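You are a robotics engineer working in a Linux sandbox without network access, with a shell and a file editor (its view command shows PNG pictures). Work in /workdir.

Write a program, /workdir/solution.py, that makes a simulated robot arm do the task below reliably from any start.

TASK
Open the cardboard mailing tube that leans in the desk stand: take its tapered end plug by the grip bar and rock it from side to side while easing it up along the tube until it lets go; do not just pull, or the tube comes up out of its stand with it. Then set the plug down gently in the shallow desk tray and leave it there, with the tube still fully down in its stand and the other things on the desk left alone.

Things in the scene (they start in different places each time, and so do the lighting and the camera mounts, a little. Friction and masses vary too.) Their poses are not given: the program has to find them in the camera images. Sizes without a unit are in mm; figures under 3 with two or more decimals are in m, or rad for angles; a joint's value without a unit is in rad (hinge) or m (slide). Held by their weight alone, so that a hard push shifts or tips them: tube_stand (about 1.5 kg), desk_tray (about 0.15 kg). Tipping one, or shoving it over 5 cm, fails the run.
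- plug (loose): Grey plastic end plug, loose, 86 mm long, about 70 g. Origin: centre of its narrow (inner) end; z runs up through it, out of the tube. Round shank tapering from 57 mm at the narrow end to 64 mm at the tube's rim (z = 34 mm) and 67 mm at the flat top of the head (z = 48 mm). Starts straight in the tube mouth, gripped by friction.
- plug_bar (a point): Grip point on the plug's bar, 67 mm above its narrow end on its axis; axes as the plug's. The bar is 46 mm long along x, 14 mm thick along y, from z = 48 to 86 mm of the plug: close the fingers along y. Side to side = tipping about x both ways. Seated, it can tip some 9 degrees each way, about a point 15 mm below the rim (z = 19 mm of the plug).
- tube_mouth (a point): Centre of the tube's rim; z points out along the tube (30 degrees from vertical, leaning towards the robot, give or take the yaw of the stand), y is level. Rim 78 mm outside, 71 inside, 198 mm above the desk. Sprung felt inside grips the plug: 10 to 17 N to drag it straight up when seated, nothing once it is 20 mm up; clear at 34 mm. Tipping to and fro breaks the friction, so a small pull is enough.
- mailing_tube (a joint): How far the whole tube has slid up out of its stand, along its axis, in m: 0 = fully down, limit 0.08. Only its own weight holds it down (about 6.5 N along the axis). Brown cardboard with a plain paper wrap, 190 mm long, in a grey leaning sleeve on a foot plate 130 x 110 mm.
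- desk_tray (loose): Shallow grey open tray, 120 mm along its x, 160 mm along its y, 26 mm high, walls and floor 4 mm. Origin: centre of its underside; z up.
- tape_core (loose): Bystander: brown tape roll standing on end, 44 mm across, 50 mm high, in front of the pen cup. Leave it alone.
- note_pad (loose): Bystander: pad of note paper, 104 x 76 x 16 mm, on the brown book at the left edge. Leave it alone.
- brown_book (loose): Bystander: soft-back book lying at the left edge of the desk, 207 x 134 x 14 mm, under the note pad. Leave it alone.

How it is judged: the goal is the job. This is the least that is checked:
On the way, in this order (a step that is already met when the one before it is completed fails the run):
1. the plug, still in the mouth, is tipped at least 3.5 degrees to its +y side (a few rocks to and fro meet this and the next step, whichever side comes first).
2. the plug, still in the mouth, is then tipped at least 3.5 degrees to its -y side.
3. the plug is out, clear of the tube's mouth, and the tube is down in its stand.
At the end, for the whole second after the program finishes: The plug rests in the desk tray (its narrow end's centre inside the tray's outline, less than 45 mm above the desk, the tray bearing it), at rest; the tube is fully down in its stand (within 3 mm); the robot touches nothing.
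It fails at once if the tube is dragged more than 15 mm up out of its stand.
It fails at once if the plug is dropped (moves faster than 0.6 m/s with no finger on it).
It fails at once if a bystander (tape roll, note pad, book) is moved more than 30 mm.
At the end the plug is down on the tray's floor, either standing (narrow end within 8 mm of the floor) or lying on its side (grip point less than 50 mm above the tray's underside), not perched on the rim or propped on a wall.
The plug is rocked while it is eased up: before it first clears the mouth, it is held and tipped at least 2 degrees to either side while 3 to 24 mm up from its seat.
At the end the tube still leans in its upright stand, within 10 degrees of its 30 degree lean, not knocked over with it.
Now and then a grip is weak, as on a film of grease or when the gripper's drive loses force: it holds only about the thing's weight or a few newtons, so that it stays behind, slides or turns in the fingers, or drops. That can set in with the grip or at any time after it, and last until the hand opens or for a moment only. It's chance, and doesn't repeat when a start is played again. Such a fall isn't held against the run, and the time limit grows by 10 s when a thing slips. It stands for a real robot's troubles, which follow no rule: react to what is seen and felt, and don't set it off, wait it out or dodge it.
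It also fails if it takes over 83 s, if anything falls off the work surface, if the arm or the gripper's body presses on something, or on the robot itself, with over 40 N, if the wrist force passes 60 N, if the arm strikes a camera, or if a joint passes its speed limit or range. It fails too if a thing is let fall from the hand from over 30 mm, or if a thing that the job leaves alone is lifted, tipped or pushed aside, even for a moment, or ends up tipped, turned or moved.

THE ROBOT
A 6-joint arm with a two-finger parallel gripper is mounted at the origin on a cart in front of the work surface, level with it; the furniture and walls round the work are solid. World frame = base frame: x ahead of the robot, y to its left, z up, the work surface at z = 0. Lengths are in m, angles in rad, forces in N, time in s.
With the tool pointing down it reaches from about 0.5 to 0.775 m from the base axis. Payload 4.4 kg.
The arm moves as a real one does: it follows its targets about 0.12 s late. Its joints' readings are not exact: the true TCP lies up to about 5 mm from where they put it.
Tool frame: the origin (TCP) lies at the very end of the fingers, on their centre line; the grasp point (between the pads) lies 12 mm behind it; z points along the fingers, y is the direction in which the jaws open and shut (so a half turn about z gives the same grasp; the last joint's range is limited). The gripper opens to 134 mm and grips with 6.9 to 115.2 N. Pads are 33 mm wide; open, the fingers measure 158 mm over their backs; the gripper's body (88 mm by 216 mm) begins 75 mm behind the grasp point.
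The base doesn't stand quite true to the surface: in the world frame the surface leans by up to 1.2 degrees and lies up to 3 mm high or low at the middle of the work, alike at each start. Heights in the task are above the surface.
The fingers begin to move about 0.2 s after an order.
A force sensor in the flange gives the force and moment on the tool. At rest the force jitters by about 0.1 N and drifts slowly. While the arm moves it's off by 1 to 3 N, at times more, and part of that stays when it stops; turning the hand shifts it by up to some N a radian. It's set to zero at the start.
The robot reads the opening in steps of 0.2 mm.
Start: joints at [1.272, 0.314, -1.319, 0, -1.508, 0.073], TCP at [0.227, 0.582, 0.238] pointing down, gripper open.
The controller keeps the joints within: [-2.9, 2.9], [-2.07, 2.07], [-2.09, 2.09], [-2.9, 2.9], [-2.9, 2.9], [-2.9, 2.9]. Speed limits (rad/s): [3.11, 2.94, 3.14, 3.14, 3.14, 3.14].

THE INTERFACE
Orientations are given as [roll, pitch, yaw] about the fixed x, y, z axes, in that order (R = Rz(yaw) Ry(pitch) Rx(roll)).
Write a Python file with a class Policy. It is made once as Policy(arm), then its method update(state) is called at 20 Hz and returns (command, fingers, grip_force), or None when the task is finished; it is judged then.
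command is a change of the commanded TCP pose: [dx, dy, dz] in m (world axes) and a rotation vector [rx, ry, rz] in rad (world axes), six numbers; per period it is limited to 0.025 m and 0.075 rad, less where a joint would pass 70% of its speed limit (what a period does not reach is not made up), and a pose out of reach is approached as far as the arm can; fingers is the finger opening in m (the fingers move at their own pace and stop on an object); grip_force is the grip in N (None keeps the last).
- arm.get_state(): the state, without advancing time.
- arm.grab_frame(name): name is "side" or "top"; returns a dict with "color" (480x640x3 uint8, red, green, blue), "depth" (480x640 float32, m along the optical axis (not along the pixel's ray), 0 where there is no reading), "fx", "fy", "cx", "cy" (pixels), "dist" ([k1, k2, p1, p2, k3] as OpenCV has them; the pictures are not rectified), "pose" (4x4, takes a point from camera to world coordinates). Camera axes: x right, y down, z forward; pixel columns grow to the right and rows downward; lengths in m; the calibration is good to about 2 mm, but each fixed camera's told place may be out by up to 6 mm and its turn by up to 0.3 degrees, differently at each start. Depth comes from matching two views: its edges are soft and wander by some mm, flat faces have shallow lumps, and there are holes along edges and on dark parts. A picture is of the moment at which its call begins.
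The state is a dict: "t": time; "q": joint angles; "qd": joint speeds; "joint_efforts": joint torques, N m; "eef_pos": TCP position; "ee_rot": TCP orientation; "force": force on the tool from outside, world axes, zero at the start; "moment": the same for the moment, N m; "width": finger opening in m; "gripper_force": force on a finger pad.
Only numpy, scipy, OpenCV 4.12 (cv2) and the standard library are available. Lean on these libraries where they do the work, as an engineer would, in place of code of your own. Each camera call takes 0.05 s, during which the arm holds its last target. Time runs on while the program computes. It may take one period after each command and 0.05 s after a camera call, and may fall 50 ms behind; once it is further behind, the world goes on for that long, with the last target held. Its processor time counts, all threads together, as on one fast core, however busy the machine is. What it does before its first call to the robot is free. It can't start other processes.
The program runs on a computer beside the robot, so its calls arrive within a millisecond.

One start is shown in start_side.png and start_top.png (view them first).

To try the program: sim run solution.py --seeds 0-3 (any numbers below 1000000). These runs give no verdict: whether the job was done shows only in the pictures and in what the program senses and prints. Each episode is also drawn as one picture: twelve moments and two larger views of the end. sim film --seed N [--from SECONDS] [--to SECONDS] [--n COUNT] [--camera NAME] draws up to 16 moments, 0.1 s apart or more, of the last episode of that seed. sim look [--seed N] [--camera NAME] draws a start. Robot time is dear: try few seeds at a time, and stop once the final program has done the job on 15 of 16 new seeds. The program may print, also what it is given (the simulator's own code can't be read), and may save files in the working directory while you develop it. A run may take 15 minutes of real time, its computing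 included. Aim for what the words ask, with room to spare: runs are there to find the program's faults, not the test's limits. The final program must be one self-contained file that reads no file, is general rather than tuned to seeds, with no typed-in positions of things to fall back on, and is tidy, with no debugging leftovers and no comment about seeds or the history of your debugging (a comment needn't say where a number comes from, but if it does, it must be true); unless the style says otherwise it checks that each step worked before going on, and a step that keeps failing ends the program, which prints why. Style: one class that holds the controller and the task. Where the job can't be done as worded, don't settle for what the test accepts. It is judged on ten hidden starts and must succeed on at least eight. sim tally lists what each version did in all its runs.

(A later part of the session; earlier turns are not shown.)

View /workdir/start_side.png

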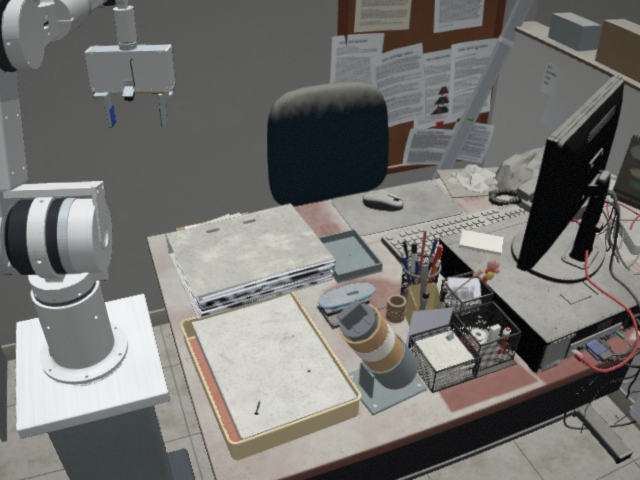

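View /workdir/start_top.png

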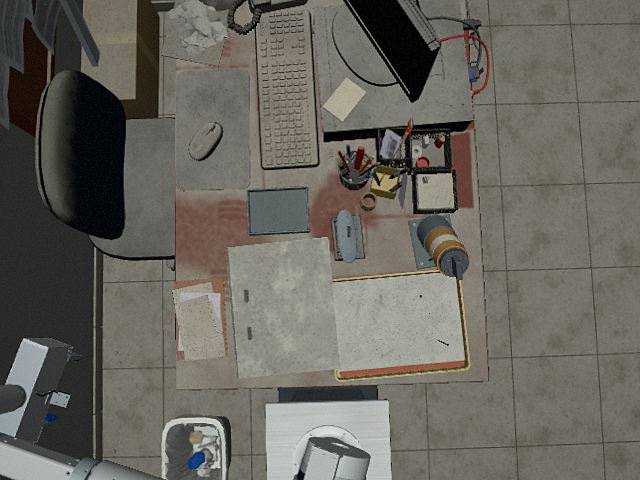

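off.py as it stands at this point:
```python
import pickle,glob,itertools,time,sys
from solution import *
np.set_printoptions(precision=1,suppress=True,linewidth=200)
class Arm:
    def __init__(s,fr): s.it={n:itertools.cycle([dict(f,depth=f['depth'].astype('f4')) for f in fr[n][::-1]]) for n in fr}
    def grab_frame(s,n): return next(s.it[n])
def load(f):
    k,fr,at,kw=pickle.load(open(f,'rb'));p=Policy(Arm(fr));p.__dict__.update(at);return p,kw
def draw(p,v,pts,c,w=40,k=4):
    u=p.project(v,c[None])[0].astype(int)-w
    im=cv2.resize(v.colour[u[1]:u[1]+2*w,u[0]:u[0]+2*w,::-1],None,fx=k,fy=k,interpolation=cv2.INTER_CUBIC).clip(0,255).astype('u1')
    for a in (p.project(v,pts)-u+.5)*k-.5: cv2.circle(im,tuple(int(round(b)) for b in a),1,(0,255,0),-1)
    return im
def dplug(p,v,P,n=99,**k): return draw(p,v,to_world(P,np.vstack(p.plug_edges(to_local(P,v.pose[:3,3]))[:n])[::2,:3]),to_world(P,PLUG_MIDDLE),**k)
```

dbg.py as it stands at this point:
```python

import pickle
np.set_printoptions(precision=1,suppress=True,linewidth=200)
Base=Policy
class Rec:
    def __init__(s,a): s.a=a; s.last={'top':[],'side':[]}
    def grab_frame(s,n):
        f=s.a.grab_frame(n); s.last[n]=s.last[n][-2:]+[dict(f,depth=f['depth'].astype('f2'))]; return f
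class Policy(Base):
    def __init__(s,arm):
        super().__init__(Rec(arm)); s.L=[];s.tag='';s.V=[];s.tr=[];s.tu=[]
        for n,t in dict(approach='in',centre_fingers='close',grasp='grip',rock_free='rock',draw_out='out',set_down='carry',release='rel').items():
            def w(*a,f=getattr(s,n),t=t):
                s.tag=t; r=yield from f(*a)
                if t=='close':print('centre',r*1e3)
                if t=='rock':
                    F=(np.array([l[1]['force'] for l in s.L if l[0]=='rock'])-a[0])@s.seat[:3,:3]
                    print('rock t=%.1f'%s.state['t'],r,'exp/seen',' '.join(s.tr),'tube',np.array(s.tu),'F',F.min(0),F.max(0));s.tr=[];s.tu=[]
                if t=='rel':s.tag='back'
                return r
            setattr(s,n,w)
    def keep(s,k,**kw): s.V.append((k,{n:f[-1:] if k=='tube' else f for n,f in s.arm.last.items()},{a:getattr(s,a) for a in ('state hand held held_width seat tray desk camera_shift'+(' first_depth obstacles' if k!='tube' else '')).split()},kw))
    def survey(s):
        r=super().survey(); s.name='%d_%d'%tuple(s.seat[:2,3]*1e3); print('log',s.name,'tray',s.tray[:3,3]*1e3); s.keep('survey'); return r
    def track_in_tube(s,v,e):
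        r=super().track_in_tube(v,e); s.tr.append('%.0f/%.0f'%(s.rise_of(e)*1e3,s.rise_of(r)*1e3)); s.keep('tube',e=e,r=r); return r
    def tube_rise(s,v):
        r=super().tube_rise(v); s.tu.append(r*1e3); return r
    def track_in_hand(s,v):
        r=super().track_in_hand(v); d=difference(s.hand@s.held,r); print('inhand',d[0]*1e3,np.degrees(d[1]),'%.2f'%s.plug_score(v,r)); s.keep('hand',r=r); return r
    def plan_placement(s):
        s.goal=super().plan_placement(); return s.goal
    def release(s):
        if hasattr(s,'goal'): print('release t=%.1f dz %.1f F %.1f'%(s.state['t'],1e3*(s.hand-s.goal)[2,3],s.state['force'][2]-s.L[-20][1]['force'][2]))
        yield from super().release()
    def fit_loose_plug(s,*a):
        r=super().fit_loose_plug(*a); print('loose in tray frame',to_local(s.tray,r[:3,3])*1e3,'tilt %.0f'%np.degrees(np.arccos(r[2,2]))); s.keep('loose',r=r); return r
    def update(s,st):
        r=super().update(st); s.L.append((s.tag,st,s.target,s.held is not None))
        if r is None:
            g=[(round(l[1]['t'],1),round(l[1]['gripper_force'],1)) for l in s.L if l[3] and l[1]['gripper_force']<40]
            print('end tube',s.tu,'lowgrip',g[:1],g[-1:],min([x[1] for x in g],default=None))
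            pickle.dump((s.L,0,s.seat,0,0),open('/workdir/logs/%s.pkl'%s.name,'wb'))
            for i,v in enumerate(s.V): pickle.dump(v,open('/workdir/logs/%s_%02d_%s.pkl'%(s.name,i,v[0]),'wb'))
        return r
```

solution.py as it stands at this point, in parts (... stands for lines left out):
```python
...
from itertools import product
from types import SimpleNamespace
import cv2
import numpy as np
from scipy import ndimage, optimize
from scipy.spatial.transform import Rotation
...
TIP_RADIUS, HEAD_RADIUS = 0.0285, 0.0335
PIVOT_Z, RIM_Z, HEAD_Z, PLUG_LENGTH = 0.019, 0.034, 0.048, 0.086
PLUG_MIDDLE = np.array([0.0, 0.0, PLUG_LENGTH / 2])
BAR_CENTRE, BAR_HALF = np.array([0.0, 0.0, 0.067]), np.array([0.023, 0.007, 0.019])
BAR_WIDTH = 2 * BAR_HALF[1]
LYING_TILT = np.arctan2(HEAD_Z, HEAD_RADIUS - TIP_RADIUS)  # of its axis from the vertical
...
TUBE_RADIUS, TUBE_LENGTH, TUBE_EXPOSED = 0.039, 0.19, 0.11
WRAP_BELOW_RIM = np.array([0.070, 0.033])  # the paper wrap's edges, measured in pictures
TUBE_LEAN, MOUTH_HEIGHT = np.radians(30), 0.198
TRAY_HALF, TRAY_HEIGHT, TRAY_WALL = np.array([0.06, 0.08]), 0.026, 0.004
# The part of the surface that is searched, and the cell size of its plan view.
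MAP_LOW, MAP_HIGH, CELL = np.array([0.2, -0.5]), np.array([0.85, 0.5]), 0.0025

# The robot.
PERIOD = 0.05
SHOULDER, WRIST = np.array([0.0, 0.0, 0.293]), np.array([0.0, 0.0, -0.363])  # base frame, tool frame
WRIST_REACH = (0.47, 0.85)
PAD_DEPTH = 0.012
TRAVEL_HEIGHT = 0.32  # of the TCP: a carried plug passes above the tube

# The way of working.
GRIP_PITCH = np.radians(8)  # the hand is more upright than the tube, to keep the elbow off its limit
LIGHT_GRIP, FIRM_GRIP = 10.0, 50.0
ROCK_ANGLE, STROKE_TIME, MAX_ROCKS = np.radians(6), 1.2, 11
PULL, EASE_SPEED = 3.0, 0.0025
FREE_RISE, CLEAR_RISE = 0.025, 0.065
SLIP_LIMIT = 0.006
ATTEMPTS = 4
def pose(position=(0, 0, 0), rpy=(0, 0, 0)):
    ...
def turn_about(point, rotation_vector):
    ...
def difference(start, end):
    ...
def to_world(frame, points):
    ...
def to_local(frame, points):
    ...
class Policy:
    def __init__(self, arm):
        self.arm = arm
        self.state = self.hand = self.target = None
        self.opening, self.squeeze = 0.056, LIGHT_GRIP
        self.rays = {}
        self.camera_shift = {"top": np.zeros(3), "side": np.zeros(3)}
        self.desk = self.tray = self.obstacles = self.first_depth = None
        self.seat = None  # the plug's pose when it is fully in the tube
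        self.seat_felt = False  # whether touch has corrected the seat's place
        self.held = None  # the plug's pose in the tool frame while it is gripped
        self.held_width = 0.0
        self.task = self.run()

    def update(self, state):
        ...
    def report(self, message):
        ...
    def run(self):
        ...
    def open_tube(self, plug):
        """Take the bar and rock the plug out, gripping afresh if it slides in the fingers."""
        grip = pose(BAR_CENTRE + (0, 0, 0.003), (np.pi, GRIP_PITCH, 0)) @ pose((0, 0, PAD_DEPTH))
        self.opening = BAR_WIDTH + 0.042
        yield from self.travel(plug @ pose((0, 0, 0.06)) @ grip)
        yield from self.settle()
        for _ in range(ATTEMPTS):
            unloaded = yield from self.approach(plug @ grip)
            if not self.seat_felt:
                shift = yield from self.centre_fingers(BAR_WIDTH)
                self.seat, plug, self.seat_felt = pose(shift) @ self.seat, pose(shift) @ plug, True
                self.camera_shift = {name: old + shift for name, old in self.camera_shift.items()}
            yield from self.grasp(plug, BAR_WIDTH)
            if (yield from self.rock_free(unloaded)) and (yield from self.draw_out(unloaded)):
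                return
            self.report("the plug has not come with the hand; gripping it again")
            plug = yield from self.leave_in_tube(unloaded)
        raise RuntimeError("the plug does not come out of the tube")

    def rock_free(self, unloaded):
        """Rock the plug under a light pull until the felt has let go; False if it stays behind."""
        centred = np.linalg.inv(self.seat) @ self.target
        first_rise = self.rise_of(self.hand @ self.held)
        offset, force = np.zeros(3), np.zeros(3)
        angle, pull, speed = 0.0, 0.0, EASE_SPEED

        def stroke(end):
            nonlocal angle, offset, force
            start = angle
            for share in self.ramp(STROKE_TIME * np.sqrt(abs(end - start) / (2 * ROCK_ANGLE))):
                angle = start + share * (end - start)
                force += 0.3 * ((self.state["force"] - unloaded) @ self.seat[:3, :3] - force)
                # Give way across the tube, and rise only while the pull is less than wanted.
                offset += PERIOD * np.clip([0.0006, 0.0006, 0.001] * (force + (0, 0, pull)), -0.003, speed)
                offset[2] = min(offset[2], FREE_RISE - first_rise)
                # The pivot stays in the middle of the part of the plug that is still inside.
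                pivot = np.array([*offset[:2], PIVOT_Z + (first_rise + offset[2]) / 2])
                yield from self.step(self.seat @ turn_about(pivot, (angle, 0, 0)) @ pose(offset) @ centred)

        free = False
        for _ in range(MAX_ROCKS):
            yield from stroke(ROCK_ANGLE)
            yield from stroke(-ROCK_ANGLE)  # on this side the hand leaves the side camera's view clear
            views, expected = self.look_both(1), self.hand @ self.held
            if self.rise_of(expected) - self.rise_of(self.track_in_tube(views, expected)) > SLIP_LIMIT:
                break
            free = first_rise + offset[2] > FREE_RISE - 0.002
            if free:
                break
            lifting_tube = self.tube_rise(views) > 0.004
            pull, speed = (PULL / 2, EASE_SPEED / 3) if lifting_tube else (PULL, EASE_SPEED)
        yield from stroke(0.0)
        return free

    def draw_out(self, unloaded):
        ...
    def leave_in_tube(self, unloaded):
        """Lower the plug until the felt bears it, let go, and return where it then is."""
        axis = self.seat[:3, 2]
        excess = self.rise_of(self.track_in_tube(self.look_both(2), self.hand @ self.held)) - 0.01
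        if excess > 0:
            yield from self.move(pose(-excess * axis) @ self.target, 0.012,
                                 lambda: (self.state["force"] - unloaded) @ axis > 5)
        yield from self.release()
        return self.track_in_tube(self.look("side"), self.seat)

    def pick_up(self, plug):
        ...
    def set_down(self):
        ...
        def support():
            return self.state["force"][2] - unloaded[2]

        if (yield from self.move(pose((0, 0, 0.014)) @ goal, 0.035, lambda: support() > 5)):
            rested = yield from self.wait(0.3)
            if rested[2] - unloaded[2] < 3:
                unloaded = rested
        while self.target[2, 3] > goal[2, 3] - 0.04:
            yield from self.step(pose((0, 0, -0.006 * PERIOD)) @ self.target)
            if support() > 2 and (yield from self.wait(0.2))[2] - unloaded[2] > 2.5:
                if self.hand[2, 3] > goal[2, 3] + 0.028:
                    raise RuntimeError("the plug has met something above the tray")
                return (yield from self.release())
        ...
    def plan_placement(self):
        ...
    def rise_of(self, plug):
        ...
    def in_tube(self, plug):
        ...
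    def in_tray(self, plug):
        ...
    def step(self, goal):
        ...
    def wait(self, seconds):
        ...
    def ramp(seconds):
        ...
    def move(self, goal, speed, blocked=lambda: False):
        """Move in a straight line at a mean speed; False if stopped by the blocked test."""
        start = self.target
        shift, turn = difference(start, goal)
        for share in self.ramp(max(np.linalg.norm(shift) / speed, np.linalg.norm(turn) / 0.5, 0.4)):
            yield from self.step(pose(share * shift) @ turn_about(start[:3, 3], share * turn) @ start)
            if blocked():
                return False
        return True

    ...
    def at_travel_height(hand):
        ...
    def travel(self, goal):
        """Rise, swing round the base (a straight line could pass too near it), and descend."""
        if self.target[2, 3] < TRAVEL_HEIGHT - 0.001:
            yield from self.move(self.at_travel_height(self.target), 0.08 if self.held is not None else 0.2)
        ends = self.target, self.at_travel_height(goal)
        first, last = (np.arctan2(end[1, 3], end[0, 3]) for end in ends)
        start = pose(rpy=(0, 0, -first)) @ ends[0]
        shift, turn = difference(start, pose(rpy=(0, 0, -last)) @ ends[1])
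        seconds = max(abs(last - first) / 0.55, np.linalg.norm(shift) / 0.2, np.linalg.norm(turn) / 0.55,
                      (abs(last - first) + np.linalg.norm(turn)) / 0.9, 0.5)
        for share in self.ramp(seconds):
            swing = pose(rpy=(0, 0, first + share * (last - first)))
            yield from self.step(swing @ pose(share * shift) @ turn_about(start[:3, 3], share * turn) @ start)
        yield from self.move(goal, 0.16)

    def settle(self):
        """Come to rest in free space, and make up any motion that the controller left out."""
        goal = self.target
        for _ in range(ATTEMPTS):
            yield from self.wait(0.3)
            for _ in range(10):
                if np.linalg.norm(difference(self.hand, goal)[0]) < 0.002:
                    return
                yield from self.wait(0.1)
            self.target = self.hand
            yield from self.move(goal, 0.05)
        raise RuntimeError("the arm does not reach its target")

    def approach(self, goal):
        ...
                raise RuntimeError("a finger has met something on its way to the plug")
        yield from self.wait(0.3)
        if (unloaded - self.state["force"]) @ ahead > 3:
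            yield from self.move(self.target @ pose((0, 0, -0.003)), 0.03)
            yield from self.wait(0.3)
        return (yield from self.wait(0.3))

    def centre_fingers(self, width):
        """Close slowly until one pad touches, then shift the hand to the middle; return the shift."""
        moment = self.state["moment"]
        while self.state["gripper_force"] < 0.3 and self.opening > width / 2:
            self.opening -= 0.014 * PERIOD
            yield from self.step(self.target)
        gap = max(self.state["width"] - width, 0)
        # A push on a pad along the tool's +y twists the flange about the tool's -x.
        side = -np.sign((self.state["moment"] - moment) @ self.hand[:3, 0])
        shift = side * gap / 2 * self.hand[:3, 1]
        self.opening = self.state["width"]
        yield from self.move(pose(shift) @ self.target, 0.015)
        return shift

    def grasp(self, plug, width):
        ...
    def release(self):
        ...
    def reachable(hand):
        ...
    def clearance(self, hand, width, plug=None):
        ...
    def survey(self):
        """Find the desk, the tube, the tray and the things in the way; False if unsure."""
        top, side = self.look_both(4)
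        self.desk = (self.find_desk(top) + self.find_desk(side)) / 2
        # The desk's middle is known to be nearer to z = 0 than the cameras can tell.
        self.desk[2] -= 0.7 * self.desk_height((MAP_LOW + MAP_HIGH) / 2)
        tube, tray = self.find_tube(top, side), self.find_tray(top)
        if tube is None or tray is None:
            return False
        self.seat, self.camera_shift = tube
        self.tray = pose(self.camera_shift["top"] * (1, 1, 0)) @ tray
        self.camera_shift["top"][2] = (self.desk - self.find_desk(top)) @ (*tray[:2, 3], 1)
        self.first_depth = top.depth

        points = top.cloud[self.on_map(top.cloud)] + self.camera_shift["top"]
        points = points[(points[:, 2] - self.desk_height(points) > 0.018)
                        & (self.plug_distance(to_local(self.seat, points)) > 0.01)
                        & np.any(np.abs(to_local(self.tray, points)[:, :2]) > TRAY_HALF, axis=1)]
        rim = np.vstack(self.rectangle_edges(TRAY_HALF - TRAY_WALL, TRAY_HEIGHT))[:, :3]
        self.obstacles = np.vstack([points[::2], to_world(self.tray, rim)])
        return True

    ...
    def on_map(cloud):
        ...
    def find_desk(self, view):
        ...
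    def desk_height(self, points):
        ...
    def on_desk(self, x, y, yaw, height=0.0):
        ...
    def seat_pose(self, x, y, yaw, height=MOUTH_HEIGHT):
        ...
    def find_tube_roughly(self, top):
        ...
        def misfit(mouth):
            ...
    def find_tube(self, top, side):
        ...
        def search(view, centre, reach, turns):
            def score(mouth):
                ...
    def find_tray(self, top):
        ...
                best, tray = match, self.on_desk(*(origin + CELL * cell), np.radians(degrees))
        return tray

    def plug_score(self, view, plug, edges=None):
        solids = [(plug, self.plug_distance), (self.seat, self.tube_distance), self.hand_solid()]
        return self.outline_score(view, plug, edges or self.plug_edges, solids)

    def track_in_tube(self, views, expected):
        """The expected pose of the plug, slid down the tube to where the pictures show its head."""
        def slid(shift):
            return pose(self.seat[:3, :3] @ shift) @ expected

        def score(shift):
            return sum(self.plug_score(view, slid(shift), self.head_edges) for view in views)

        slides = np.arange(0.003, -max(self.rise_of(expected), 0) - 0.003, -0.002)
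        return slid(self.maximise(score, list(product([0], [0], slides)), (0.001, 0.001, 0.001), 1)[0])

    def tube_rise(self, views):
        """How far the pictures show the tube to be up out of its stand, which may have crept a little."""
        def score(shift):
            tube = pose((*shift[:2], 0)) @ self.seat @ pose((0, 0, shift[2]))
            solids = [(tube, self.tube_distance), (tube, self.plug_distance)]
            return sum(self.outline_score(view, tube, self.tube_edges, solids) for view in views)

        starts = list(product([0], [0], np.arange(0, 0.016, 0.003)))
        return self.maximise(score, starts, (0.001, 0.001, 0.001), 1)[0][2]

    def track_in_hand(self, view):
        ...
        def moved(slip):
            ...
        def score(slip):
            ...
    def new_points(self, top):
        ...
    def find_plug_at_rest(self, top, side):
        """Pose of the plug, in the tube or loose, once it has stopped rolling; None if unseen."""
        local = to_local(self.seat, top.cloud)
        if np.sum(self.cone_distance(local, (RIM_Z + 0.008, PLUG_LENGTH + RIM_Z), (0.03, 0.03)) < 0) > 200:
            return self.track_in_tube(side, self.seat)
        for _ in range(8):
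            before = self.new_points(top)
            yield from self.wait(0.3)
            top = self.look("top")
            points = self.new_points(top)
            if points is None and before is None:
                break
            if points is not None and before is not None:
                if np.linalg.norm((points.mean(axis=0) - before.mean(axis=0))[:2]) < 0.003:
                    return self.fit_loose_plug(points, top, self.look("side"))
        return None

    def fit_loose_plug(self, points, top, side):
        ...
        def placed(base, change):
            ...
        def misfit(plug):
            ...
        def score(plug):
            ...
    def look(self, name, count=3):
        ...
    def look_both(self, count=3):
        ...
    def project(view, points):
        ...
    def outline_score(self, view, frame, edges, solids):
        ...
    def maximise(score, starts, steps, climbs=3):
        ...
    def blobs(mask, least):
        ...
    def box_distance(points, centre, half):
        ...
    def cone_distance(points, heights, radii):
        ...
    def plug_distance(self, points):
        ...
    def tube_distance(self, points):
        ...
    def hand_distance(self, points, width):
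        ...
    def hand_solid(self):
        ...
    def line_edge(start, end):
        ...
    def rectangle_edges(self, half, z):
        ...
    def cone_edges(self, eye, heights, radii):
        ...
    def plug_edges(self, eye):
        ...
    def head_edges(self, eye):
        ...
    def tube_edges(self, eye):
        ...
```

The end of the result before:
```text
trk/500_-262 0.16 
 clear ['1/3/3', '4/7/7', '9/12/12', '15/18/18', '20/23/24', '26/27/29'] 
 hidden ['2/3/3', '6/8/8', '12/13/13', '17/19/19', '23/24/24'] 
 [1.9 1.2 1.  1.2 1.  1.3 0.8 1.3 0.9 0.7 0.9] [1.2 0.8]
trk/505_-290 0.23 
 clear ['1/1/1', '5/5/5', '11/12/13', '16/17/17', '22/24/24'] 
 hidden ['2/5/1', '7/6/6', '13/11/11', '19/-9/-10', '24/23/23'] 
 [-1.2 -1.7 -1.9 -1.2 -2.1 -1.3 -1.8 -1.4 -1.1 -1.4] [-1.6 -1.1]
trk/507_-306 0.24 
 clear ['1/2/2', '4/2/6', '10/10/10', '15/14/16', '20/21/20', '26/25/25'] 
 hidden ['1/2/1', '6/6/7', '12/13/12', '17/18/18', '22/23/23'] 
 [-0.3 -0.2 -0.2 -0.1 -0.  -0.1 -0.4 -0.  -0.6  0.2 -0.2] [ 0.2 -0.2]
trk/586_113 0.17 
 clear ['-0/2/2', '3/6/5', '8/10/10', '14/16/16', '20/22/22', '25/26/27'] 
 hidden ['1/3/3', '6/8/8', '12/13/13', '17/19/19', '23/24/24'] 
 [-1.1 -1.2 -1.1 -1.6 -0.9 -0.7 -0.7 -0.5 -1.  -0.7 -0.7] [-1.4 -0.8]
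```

```bash
cd /workdir; python3 - <<'E'
s=open('solution.py').read()
def rep(a,b):
    global s
    assert s.count(a)==1,a
    s=s.replace(a,b)
rep('''        yield from self.release()
        return self.track_in_tube(self.look("side"), self.seat)''','''        plug = self.target @ self.held
        yield from self.release()
        return pose((self.plug_rise(self.look_both(2), plug) - self.rise_of(plug)) * axis) @ plug''')
rep('self.rise_of(self.track_in_tube(self.look_both(2), self.hand @ self.held))','self.plug_rise(self.look_both(2), self.hand @ self.held)')
rep('''            if self.rise_of(expected) - self.rise_of(self.track_in_tube(views, expected)) > SLIP_LIMIT:
''','''            lag = self.rise_of(expected) - self.plug_rise(views, expected)
            if lag > SLIP_LIMIT or self.state["gripper_force"] < FIRM_GRIP / 3:
''')
rep("False if it stays behind.","False if the grip fails.")
rep("the plug has not come with the hand; gripping it again","the grip does not bring the plug out; taking a fresh one")
rep('return self.track_in_tube(side, self.seat)','return self.seat @ pose((0, 0, self.plug_rise((top, side), self.seat @ pose((0, 0, FREE_RISE)))))')
rep('''    def track_in_tube(self, views, expected):
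        """The expected pose of the plug, slid down the tube to where the pictures show its head."""''','''    def plug_rise(self, views, expected):
        """How far the pictures show the plug to be up from its seat, searching down from the expected pose."""''')
rep('''        return slid(self.maximise(score, list(product([0], [0], slides)), (0.001, 0.001, 0.001), 1)[0])''','''        shift, _ = self.maximise(score, list(product([0], [0], slides)), (0.001, 0.001, 0.001), 1)
        return max(self.rise_of(slid(shift)), 0.0)''')
rep("(0.001, 0.001, 0.001), 1)[0][2]","(0.001, 0.001, 0.001), 1)[0][2] - self.tube_zero")
rep("        self.held = None  # the","        self.tube_zero = 0.0  # the rise that the cameras show when the tube is fully down\n        self.held = None  # the")
rep("        self.first_depth = top.depth\n","        self.first_depth = top.depth\n        self.tube_zero = self.tube_rise(self.look_both(2))\n")
open('solution.py','w').write(s)
s=open('dbg.py').read()
s=s.replace('track_in_tube','plug_rise').replace("s.rise_of(r)*1e3","r*1e3").replace("print('end tube',s.tu","print('end tube',np.array(s.tu)")
open('dbg.py','w').write(s)
E
cat > inj.py <<'E'
P2=Policy
class Policy(P2):
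    t0=None; n=0; done=False
    def grasp(s,plug,w):
        if MODE=='turn' and not s.done:
            s.done=True; s.tw=turn_about(np.array([0,0,-.012]),(0,.3,0))
            yield from s.move(s.target@pose((0,0,-.008))@s.tw,.02); yield from s.wait(.6)
        yield from super().grasp(plug,w)
    def set_down(s):
        if MODE=='turn': s.held=pose((0,0,-.008))@s.tw@s.held
        yield from super().set_down()
    def update(s,st):
        r=super().update(st)
        if r is None: return r
        if MODE=='loose' and not s.done:
            if s.tag=='rock':
                s.n+=1
                if s.n>80: return r[0],.0155,r[2]
            elif s.n:
                if s.opening>0: s.done=True
                else: return r[0],.0155,r[2]
        if MODE=='drop' and s.tag=='carry' and not s.done:
            s.n+=1
            if N<s.n<=N+5: return r[0],.022,r[2]
            if s.n>N+5: s.done=True
        return r
E
rm logs/*; mk(){ (cat solution.py dbg.py; echo "MODE='$1';N=$2"; cat inj.py) > d_$1.py; }; mk loose 0; mk turn 0; mk drop 35
sim run d_loose.py --seeds 20; sim run d_turn.py --seeds 2; sim run d_drop.py --seeds 3,15
```

```text
seed 20: ran (54.62 s, 4.12 s of it while the program computed)
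  peaks (forces smoothed over 0.04 s; joint_speed as a share of its limit): {'wrist_N': 7.89, 'joint_speed': 0.3}
  printed:
    log 507_-306 tray [648.1 154.2   0.8]
    centre [-0.1  5.1  0.1]
    rock t=20.3 False exp/seen 2/2 7/6 tube [ 0.2 -0.6] F [-2.5 -3.3 -4.6] [3.7 2.8 5.5]
    20.3 s: the grip does not bring the plug out; taking a fresh one
    rock t=35.2 True exp/seen 8/8 8/7 9/8 14/14 20/20 25/24 tube [-0.5 -0.5 -0.4] F [-5.2 -3.5 -4.1] [3.8 3.6 7.6]
    inhand [-1.5  0.  -6. ] [0. 0. 0.] 0.40
    release t=46.2 dz -3.3 F 6.7
    loose in tray frame [ 0.1  0.9 -0.3] tilt 2
    52.0 s: done: the plug is in the tray and the tube is down
    end tube [-0.1] lowgrip [(17.1, 8.4)] [(20.2, 0.8)] 0.0
seed 20 drawn, picture: /workdir/pics/film_28_20.png
1 run
seed 2: ran (63.8 s, 4.3 s of it while the program computed)
  peaks (forces smoothed over 0.04 s; joint_speed as a share of its limit): {'wrist_N': 10.78, 'joint_speed': 0.3}
  printed:
    log 596_149 tray [ 557.3 -286.7   -3.9]
    centre [-0.  -2.6 -0. ]
    15.7 s: the fingers have missed the plug
    rock t=44.8 True exp/seen 25/3 4/4 8/8 13/12 17/18 22/23 25/25 tube [ 0.2 -0.1  0.1  0.2  0.5  0.3] F [-6.4 -2.5 -7.9] [ 4.4  4.2 11. ]
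    50.2 s: the plug has shifted in the fingers
    inhand [-24.6   0.5  -1.9] [ 0.3 17.1  0.3] 0.51
    release t=54.6 dz 3.2 F 7.3
    loose in tray frame [1.7 3.5 4.6] tilt 3
    61.2 s: done: the plug is in the tray and the tube is down
    end tube [0.6] lowgrip [] [] None
seed 2 drawn, picture: /workdir/pics/film_29_2.png
1 run
seed 3: ran (38.95 s, 2.55 s of it while the program computed)
  peaks (forces smoothed over 0.04 s; joint_speed as a share of its limit): {'wrist_N': 6.71, 'joint_speed': 0.26}
  printed:
    log 601_96 tray [ 557.3 -259.2   -4.5]
    centre [1.  7.5 0.1]
    rock t=29.3 True exp/seen 1/3 5/6 10/13 15/18 20/22 24/24 tube [-0.6 -0.  -0.3 -0.6  0.2  0.6] F [-3.7 -3.  -7.4] [5.2 2.5 6.1]
    33.0 s: the plug has slipped out of the fingers
    37.5 s: giving up: the plug is nowhere to be seen at rest
    end tube [] lowgrip [(18.5, 37.5)] [(32.9, 0.0)] 0.0
seed 15: ran (38.19 s, 2.69 s of it while the program computed)
  peaks (forces smoothed over 0.04 s; joint_speed as a share of its limit): {'wrist_N': 6.54, 'joint_speed': 0.3}
  printed:
    log 508_-254 tray [648.5 103.7   1.9]
    centre [ 0.  -3.  -0.1]
    rock t=29.6 True exp/seen 1/3 6/5 11/12 17/17 21/24 26/25 tube [-1.3  0.3  0.6 -0.4 -0.3 -0.4] F [-4.9 -2.9 -6.8] [3.8 3.6 4.7]
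    33.3 s: the plug has slipped out of the fingers
    36.7 s: giving up: the plug is nowhere to be seen at rest
    end tube [] lowgrip [(32.9, 0.0)] [(33.2, 0.0)] 0.0
seed 3 drawn, picture: /workdir/pics/film_31_3.png
seed 15 drawn, picture: /workdir/pics/film_31_15.png
2 run
```

View /workdir/pics/film_31_3.png

View /workdir/pics/film_31_15.png

```bash
cd /workdir; python3 -c "
import pickle
L=pickle.load(open('logs/596_149.pkl','rb'))[0]
print([(l[0],round(l[1]['t'],1),round(l[1]['width']*1e3,1),round(l[1]['gripper_force'],1)) for l in L if 13<l[1]['t']<16][::2])
L=pickle.load(open('logs/601_96.pkl','rb'))[0]
print([(round(l[1]['t'],1),round(l[1]['width']*1e3,1),round(l[1]['gripper_force'],1)) for l in L if l[3] and l[1]['gripper_force']<45])"
```

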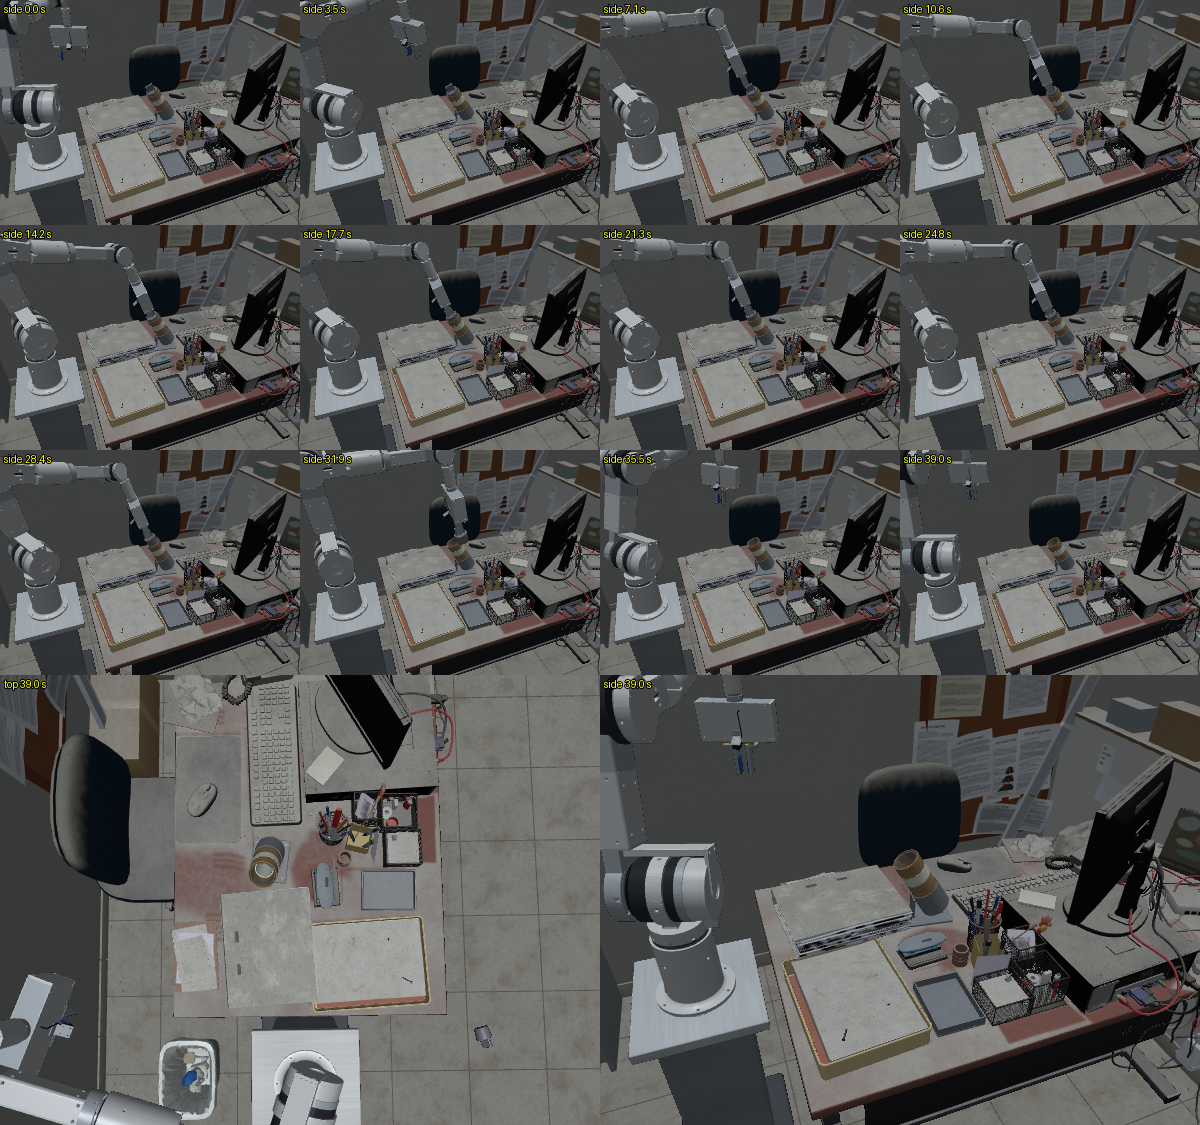

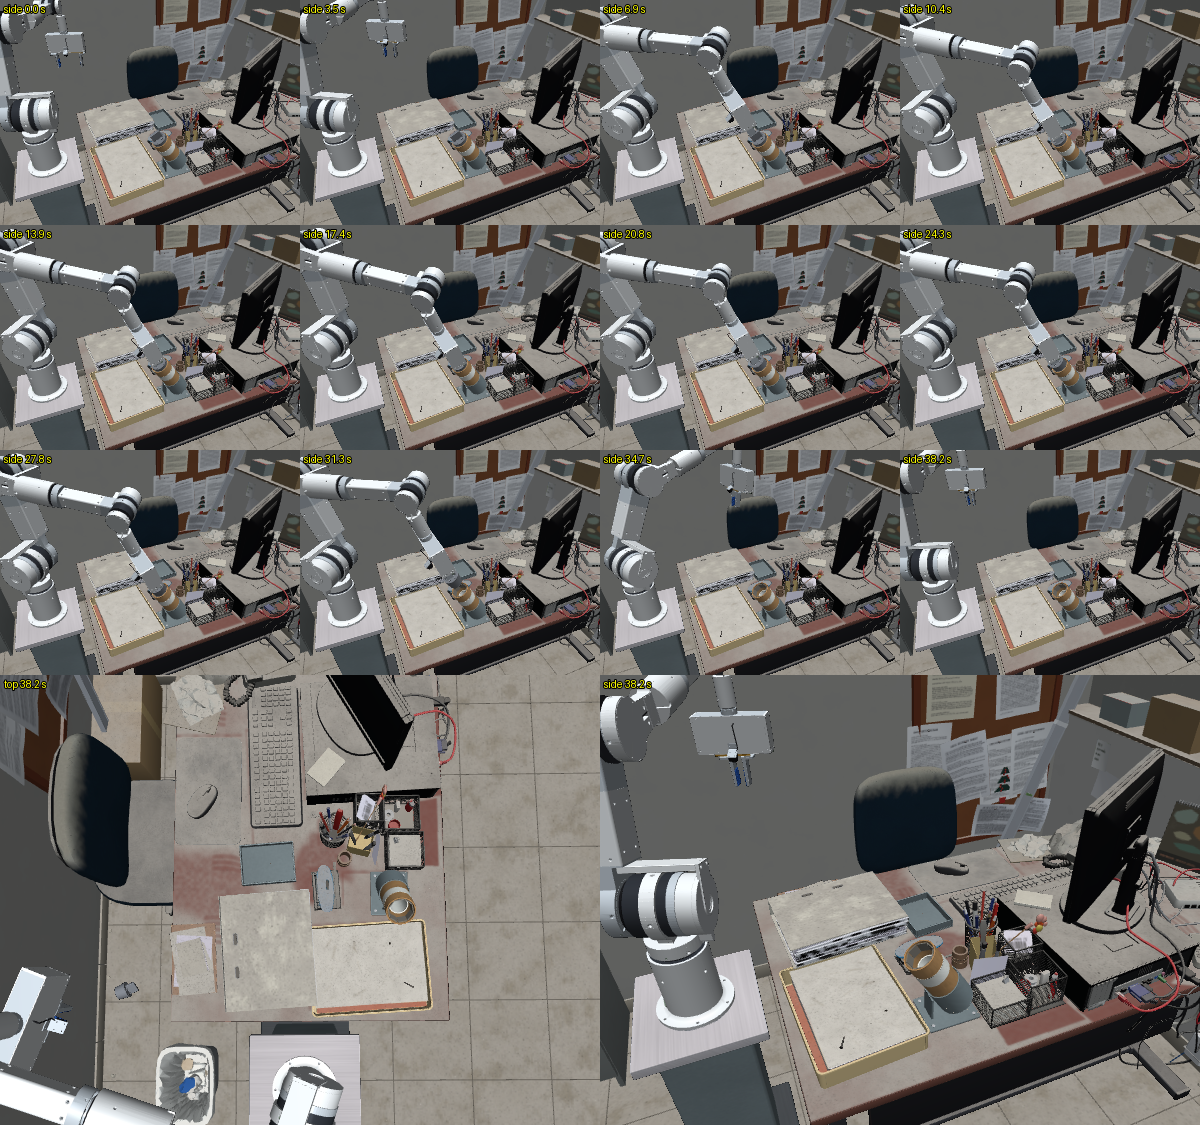

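```text
[('grip', 13.0, 19.3, 0.7), ('grip', 13.1, 19.3, 0.8), ('grip', 13.2, 19.3, 0.0), ('grip', 13.3, 19.3, 0.0), ('grip', 13.4, 19.3, 0.0), ('grip', 13.5, 19.3, 0.0), ('grip', 13.6, 19.3, 0.1), ('grip', 13.7, 19.3, 0.2), ('grip', 13.8, 19.3, 0.2), ('grip', 13.9, 18.3, 0.3), ('grip', 14.0, 15.5, 0.5), ('grip', 14.1, 12.6, 0.6), ('grip', 14.2, 9.6, 0.6), ('grip', 14.3, 6.6, 0.7), ('grip', 14.4, 3.6, 0.7), ('grip', 14.5, 0.5, 0.7), ('grip', 14.6, 0.5, 0.7), ('rel', 14.7, 0.5, 0.7), ('rel', 14.8, 0.5, 0.7), ('rel', 14.9, 0.5, 0.7), ('rel', 15.0, 0.5, 0.7), ('rel', 15.1, 0.5, 0.7), ('rel', 15.2, 1.6, 0.7), ('rel', 15.3, 4.9, 0.4), ('rel', 15.4, 9.6, 0.3), ('rel', 15.5, 13.9, 0.3), ('rel', 15.6, 16.1, 0.2), ('back', 15.7, 16.4, 0.2), ('back', 15.8, 16.4, 0.2), ('back', 15.9, 16.4, 0.8)]
[(18.5, 13.9, 37.5), (18.5, 13.9, 8.0), (18.6, 14.1, 5.8), (18.6, 14.1, 5.5), (18.7, 13.9, 5.5), (18.7, 13.9, 5.5), (18.8, 13.9, 5.5), (18.8, 13.9, 5.5), (18.9, 13.9, 5.5), (18.9, 13.9, 5.5), (19.0, 14.1, 5.5), (19.0, 14.1, 5.5), (32.6, 18.0, 0.0), (32.6, 20.5, 0.0), (32.7, 21.5, 0.0), (32.8, 21.8, 0.0), (32.8, 22.0, 0.0), (32.9, 17.4, 0.0), (32.9, 8.7, 0.0)]
```

```bash
cd /workdir; python3 - <<'E'
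s=open('solution.py').read()
a=s.index("    def centre_fingers(");b=s.index("    def grasp(")
s=s[:a]+'''    def centre_fingers(self):
        """Close slowly until one pad touches the bar, then centre the hand on it; return the sideways shift."""
        start = self.target
        for _ in range(ATTEMPTS):
            moment = self.state["moment"]
            while self.state["gripper_force"] < 0.3 and self.opening > BAR_WIDTH / 2:
                self.opening -= 0.014 * PERIOD
                yield from self.step(self.target)
            self.opening = self.state["width"]
            off_centre = max(self.opening - BAR_WIDTH, 0) / 2
            # A push on a pad along the tool's +y twists the flange about the tool's -x.
            side = -np.sign((self.state["moment"] - moment) @ self.hand[:3, 0])
            if off_centre < 0.008:
                yield from self.move(self.target @ pose((0, side * off_centre, 0)), 0.015)
                return to_local(start, self.target[:3, 3])[1] * start[:3, 1]
            # So early a touch may be a fingertip rubbing on the head: back off a little and feel again.
            yield from self.move(self.target @ pose((0, side * 0.006, -0.002)), 0.015)
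            yield from self.wait(0.4)
        raise RuntimeError("the fingers cannot be centred on the bar")

'''+s[b:]
s=s.replace("self.centre_fingers(BAR_WIDTH)","self.centre_fingers()")
a=s.index("        if self.target[2, 3] < TRAVEL_HEIGHT");b=s.index("    def settle(")
s=s[:a]+'''        speed, turn_rate = (0.2, 0.6) if self.held is None else (0.13, 0.35)
        if self.target[2, 3] < TRAVEL_HEIGHT - 0.001:
            yield from self.move(self.at_travel_height(self.target), speed)
        ends = self.target, self.at_travel_height(goal)
        first, last = (np.arctan2(end[1, 3], end[0, 3]) for end in ends)
        start = pose(rpy=(0, 0, -first)) @ ends[0]
        shift, turn = difference(start, pose(rpy=(0, 0, -last)) @ ends[1])
        angle = np.linalg.norm([last - first, *turn])
        for share in self.ramp(max(np.linalg.norm(shift) / speed, angle / turn_rate, 0.5)):
            swing = pose(rpy=(0, 0, first + share * (last - first)))
            yield from self.step(swing @ pose(share * shift) @ turn_about(start[:3, 3], share * turn) @ start)
        yield from self.move(goal, speed)

'''+s[b:]
s=s.replace("""        for share in self.ramp(max(np.linalg.norm(shift) / speed, np.linalg.norm(turn) / 0.5, 0.4)):""","""        distance = np.linalg.norm(shift)
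        gentle = np.pi * np.sqrt(distance / (2 * MAX_ACCELERATION))
        for share in self.ramp(max(distance / speed, gentle, np.linalg.norm(turn) / 0.5, 0.4)):""")
s=s.replace("PAD_DEPTH = 0.012\n","PAD_DEPTH = 0.012\nMAX_ACCELERATION = 0.7\n")
open('solution.py','w').write(s)
E
rm logs/*; mk(){ (cat solution.py dbg.py; echo "MODE='$1';N=$2"; cat inj.py) > d_$1.py; }
mk drop 3; sim run d_drop.py --seeds 5,29;  mk drop 65; sim run d_drop.py --seeds 6,26
```

```text
seed 5: ran (79.8 s, 6.5 s of it while the program computed)
  peaks (forces smoothed over 0.04 s; joint_speed as a share of its limit): {'wrist_N': 35.14, 'joint_speed': 0.26}
  printed:
    log 593_156 tray [ 550.4 -259.7   -3.3]
    centre [ 0.4 -2.3 -0. ]
    rock t=16.9 False exp/seen 3/0 tube [-0.7] F [-2.5 -3.6 -3.1] [1.5 4.  1.4]
    16.9 s: the grip does not bring the plug out; taking a fresh one
    rock t=36.9 True exp/seen -2/4 -1/5 8/10 10/12 14/16 18/20 25/27 29/31 tube [ 0.6  0.  -0.4 -0.5  1.1] F [-6.3 -5.  -7.4] [ 8.7  4.8 12.6]
    39.0 s: the plug has slipped out of the fingers
    loose in tray frame [-89.4 435.1 143.6] tilt 82
    50.3 s: a finger has met something on its way to the plug
    loose in tray frame [-89.6 435.1 143.3] tilt 82
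    61.4 s: a finger has met something on its way to the plug
    loose in tray frame [-89.5 434.6 143.8] tilt 82
    72.5 s: a finger has met something on its way to the plug
    loose in tray frame [-89.1 435.1 143.3] tilt 82
    77.2 s: giving up: the plug is not in the tray after 4 attempts
    end tube [] lowgrip [(14.0, 16.5)] [(39.0, 0.0)] 0.0
seed 29: ran (82.41 s, 6.01 s of it while the program computed)
  peaks (forces smoothed over 0.04 s; joint_speed as a share of its limit): {'wrist_N': 7.79, 'joint_speed': 0.47}
  printed:
    log 504_-273 tray [649.1 126.5   1.1]
    centre [-0.4 -2.9 -0.1]
    rock t=31.0 True exp/seen 1/2 5/7 11/13 16/17 20/21 25/26 tube [ 0.1 -0.1 -0.2 -0.4  0.2  0.3] F [-5.7 -3.  -6.9] [3.4 4.  4.6]
    33.0 s: the plug has slipped out of the fingers
    loose in tray frame [-275.9 -379.9   76.7] tilt 85
    inhand [ 0.9  0.1 -2.4] [0. 0. 0.] 0.39
    release t=60.7 dz -1.6 F 4.7
    loose in tray frame [-271.4  447.7  485.3] tilt 87
    76.8 s: the arm does not reach its target
    loose in tray frame [41.  -0.5 28.8] tilt 83
    79.9 s: done: the plug is in the tray and the tube is down
    end tube [0.1] lowgrip [(32.7, 0.0)] [(33.0, 0.0)] 0.0
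seed 5 drawn, picture: /workdir/pics/film_33_5.png
seed 29 drawn, picture: /workdir/pics/film_33_29.png
2 run
seed 6: ran (55.19 s, 3.64 s of it while the program computed)
  peaks (forces smoothed over 0.04 s; joint_speed as a share of its limit): {'wrist_N': 11.99, 'joint_speed': 0.28}
  printed:
    log 622_110 tray [ 561.6 -269.    -2.6]
    centre [-0.  -0.5 -0. ]
    rock t=30.1 True exp/seen 1/6 5/10 10/14 15/17 20/22 24/29 tube [0.3 0.5 0.1 0.1 0.4 0.3] F [-5.3 -2.5 -8.2] [ 4.4  3.9 12.2]
    35.3 s: the plug has slipped out of the fingers
    loose in tray frame [-232.1  782.6  438.3] tilt 5
    release t=50.1 dz 408.4 F 0.3
    51.1 s: the fingers have missed the plug
    53.7 s: giving up: the plug is nowhere to be seen at rest
    end tube [] lowgrip [(34.9, 0.0)] [(35.2, 0.0)] 0.0
seed 26: ran (56.18 s, 3.73 s of it while the program computed)
  peaks (forces smoothed over 0.04 s; joint_speed as a share of its limit): {'wrist_N': 6.83, 'joint_speed': 0.31}
  printed:
    log 503_-258 tray [642.  134.8   2.4]
    centre [ 0.4 -6.8 -0.1]
    rock t=29.8 True exp/seen 2/2 6/6 12/12 17/18 22/22 26/25 tube [ 0.4  0.2  0.2 -0.7 -0.6 -0.6] F [-5.3 -2.6 -7.4] [5.3 3.7 5.8]
    34.9 s: the plug has slipped out of the fingers
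    loose in tray frame [-301.4  453.6  492.4] tilt 85
    release t=49.8 dz 431.7 F -0.2
    50.8 s: the fingers have missed the plug
    54.7 s: giving up: the plug is nowhere to be seen at rest
    end tube [] lowgrip [(34.5, 0.0)] [(34.9, 0.0)] 0.0
seed 6 drawn, picture: /workdir/pics/film_35_6.png
seed 26 drawn, picture: /workdir/pics/film_35_26.png
2 run
```

```bash
cd /workdir; mkdir -p drp; cp logs/*loose* drp/; cat > t6.py <<'E'
from off import *
ims=[];full=[]
for f in sorted(glob.glob('drp/*loose*')):
    p,kw=load(f);t,s=p.look_both();r=kw['r'];print(f,r[:3,3]*1e3,r[:3,2])
    if r[2,3]>.3: full.append(t.colour[...,::-1].astype('u1'))
    else: ims.append(np.vstack([dplug(p,v,r) for v in(t,s)]))
cv2.imwrite('pics/z.png',np.vstack([np.hstack(ims[:6]),np.hstack(full[:3])]))
L=pickle.load(open('logs/593_156.pkl','rb'))[0]
for l in L:
    if 47.5<l[1]['t']<50.4 and round(l[1]['t']*20)%3==0:print(round(l[1]['t'],1),l[1]['eef_pos']*1e3,np.degrees(l[1]['ee_rot']),l[1]['force'],l[1]['width'],l[1]['gripper_force'])
E
python3 t6.py; sim film --seed 5 --from 47 --to 51 --n 4
```

View /workdir/pics/z.png

```text
drp/503_-258_07_loose.pkl [264.8 519.2 501.4] [ 0.9 -0.4  0.1]
drp/504_-273_07_loose.pkl [ 414.6 -281.5   70.9] [-1.   0.2  0.1]
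drp/504_-273_09_loose.pkl [333.9 534.3 495.1] [-0.8 -0.6  0. ]
drp/504_-273_10_loose.pkl [690.  129.8  29.8] [-1.  -0.1  0.1]
drp/593_156_10_loose.pkl [538.  181.9 147.3] [-0.7 -0.6  0.1]
drp/593_156_11_loose.pkl [537.7 182.  147. ] [-0.7 -0.6  0.1]
drp/593_156_12_loose.pkl [537.8 181.6 147.5] [-0.7 -0.6  0.1]
drp/593_156_13_loose.pkl [538.2 181.9 147. ] [-0.8 -0.6  0.1]
drp/622_110_07_loose.pkl [301.2 498.2 446.9] [-0.  -0.1  1. ]
47.5 [509.4 149.2 221.8] [-180.     0.   -49.2] [ 3.1 -2.7  0.5] 0.109968 0.0
47.7 [509.2 149.  221.4] [180.    0.  -49.2] [ 2.8 -2.2  0.7] 0.109968 0.0
47.9 [509.1 149.  221.4] [180.    0.  -49.2] [ 3.  -2.3  0.8] 0.109968 0.0
48.0 [509.1 149.  221.4] [180.    0.  -49.2] [ 3.1 -2.2  0.8] 0.109968 0.0
48.1 [508.9 148.9 221.1] [179.9   0.1 -49.3] [ 3.1 -2.1  0.8] 0.109968 0.0
48.3 [507.3 150.5 219.4] [179.8   0.1 -49.4] [ 3.3 -3.2  0.8] 0.109968 0.0
48.5 [505.8 153.2 218.8] [179.8   0.1 -49.2] [ 3.  -3.1  0.2] 0.109968 0.0
48.6 [505.7 154.  220.1] [179.9   0.1 -49.2] [ 2.6 -2.9  0.4] 0.109968 0.0
48.8 [505.8 154.1 220.9] [180.    0.  -49.2] [ 2.6 -3.   0.2] 0.109968 0.0
48.9 [505.8 154.2 221.2] [-180.     0.   -49.2] [ 2.9 -3.   0.2] 0.109968 0.0
49.0 [506.  154.3 220.9] [-179.9    0.   -49.2] [ 2.4 -2.6 -0.4] 0.109968 0.0
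49.2 [505.9 154.3 219.1] [-179.9    0.   -49.2] [ 2.9 -2.9  0.3] 0.109968 0.0
49.4 [506.  154.4 216.6] [-179.9   -0.   -49.2] [ 3.1 -3.2  0.4] 0.109968 0.0
49.5 [506.1 154.4 213.1] [-179.8   -0.   -49.2] [ 2.9 -3.4  0.7] 0.109968 0.0
49.6 [506.3 154.1 207.7] [-179.8   -0.1  -49.2] [ 2.4 -2.1  0.7] 0.109968 0.0
49.8 [506.1 154.  200.3] [-179.9   -0.1  -49.2] [ 2.6 -2.6  1.6] 0.109968 0.0
50.0 [506.6 154.2 194.3] [-179.9   -0.1  -49.2] [-4.5 -3.  28.5] 0.109968 13.859168425492498
50.1 [507.  154.3 193.8] [-179.8   -0.1  -49.2] [-4.4 -2.1 27.3] 0.109968 12.821327867859509
50.2 [506.7 154.3 194.3] [-179.9   -0.1  -49.2] [ 3.2 -0.2 11.1] 0.109968 4.272473424207419
picture: /workdir/pics/part_0_5.png
```

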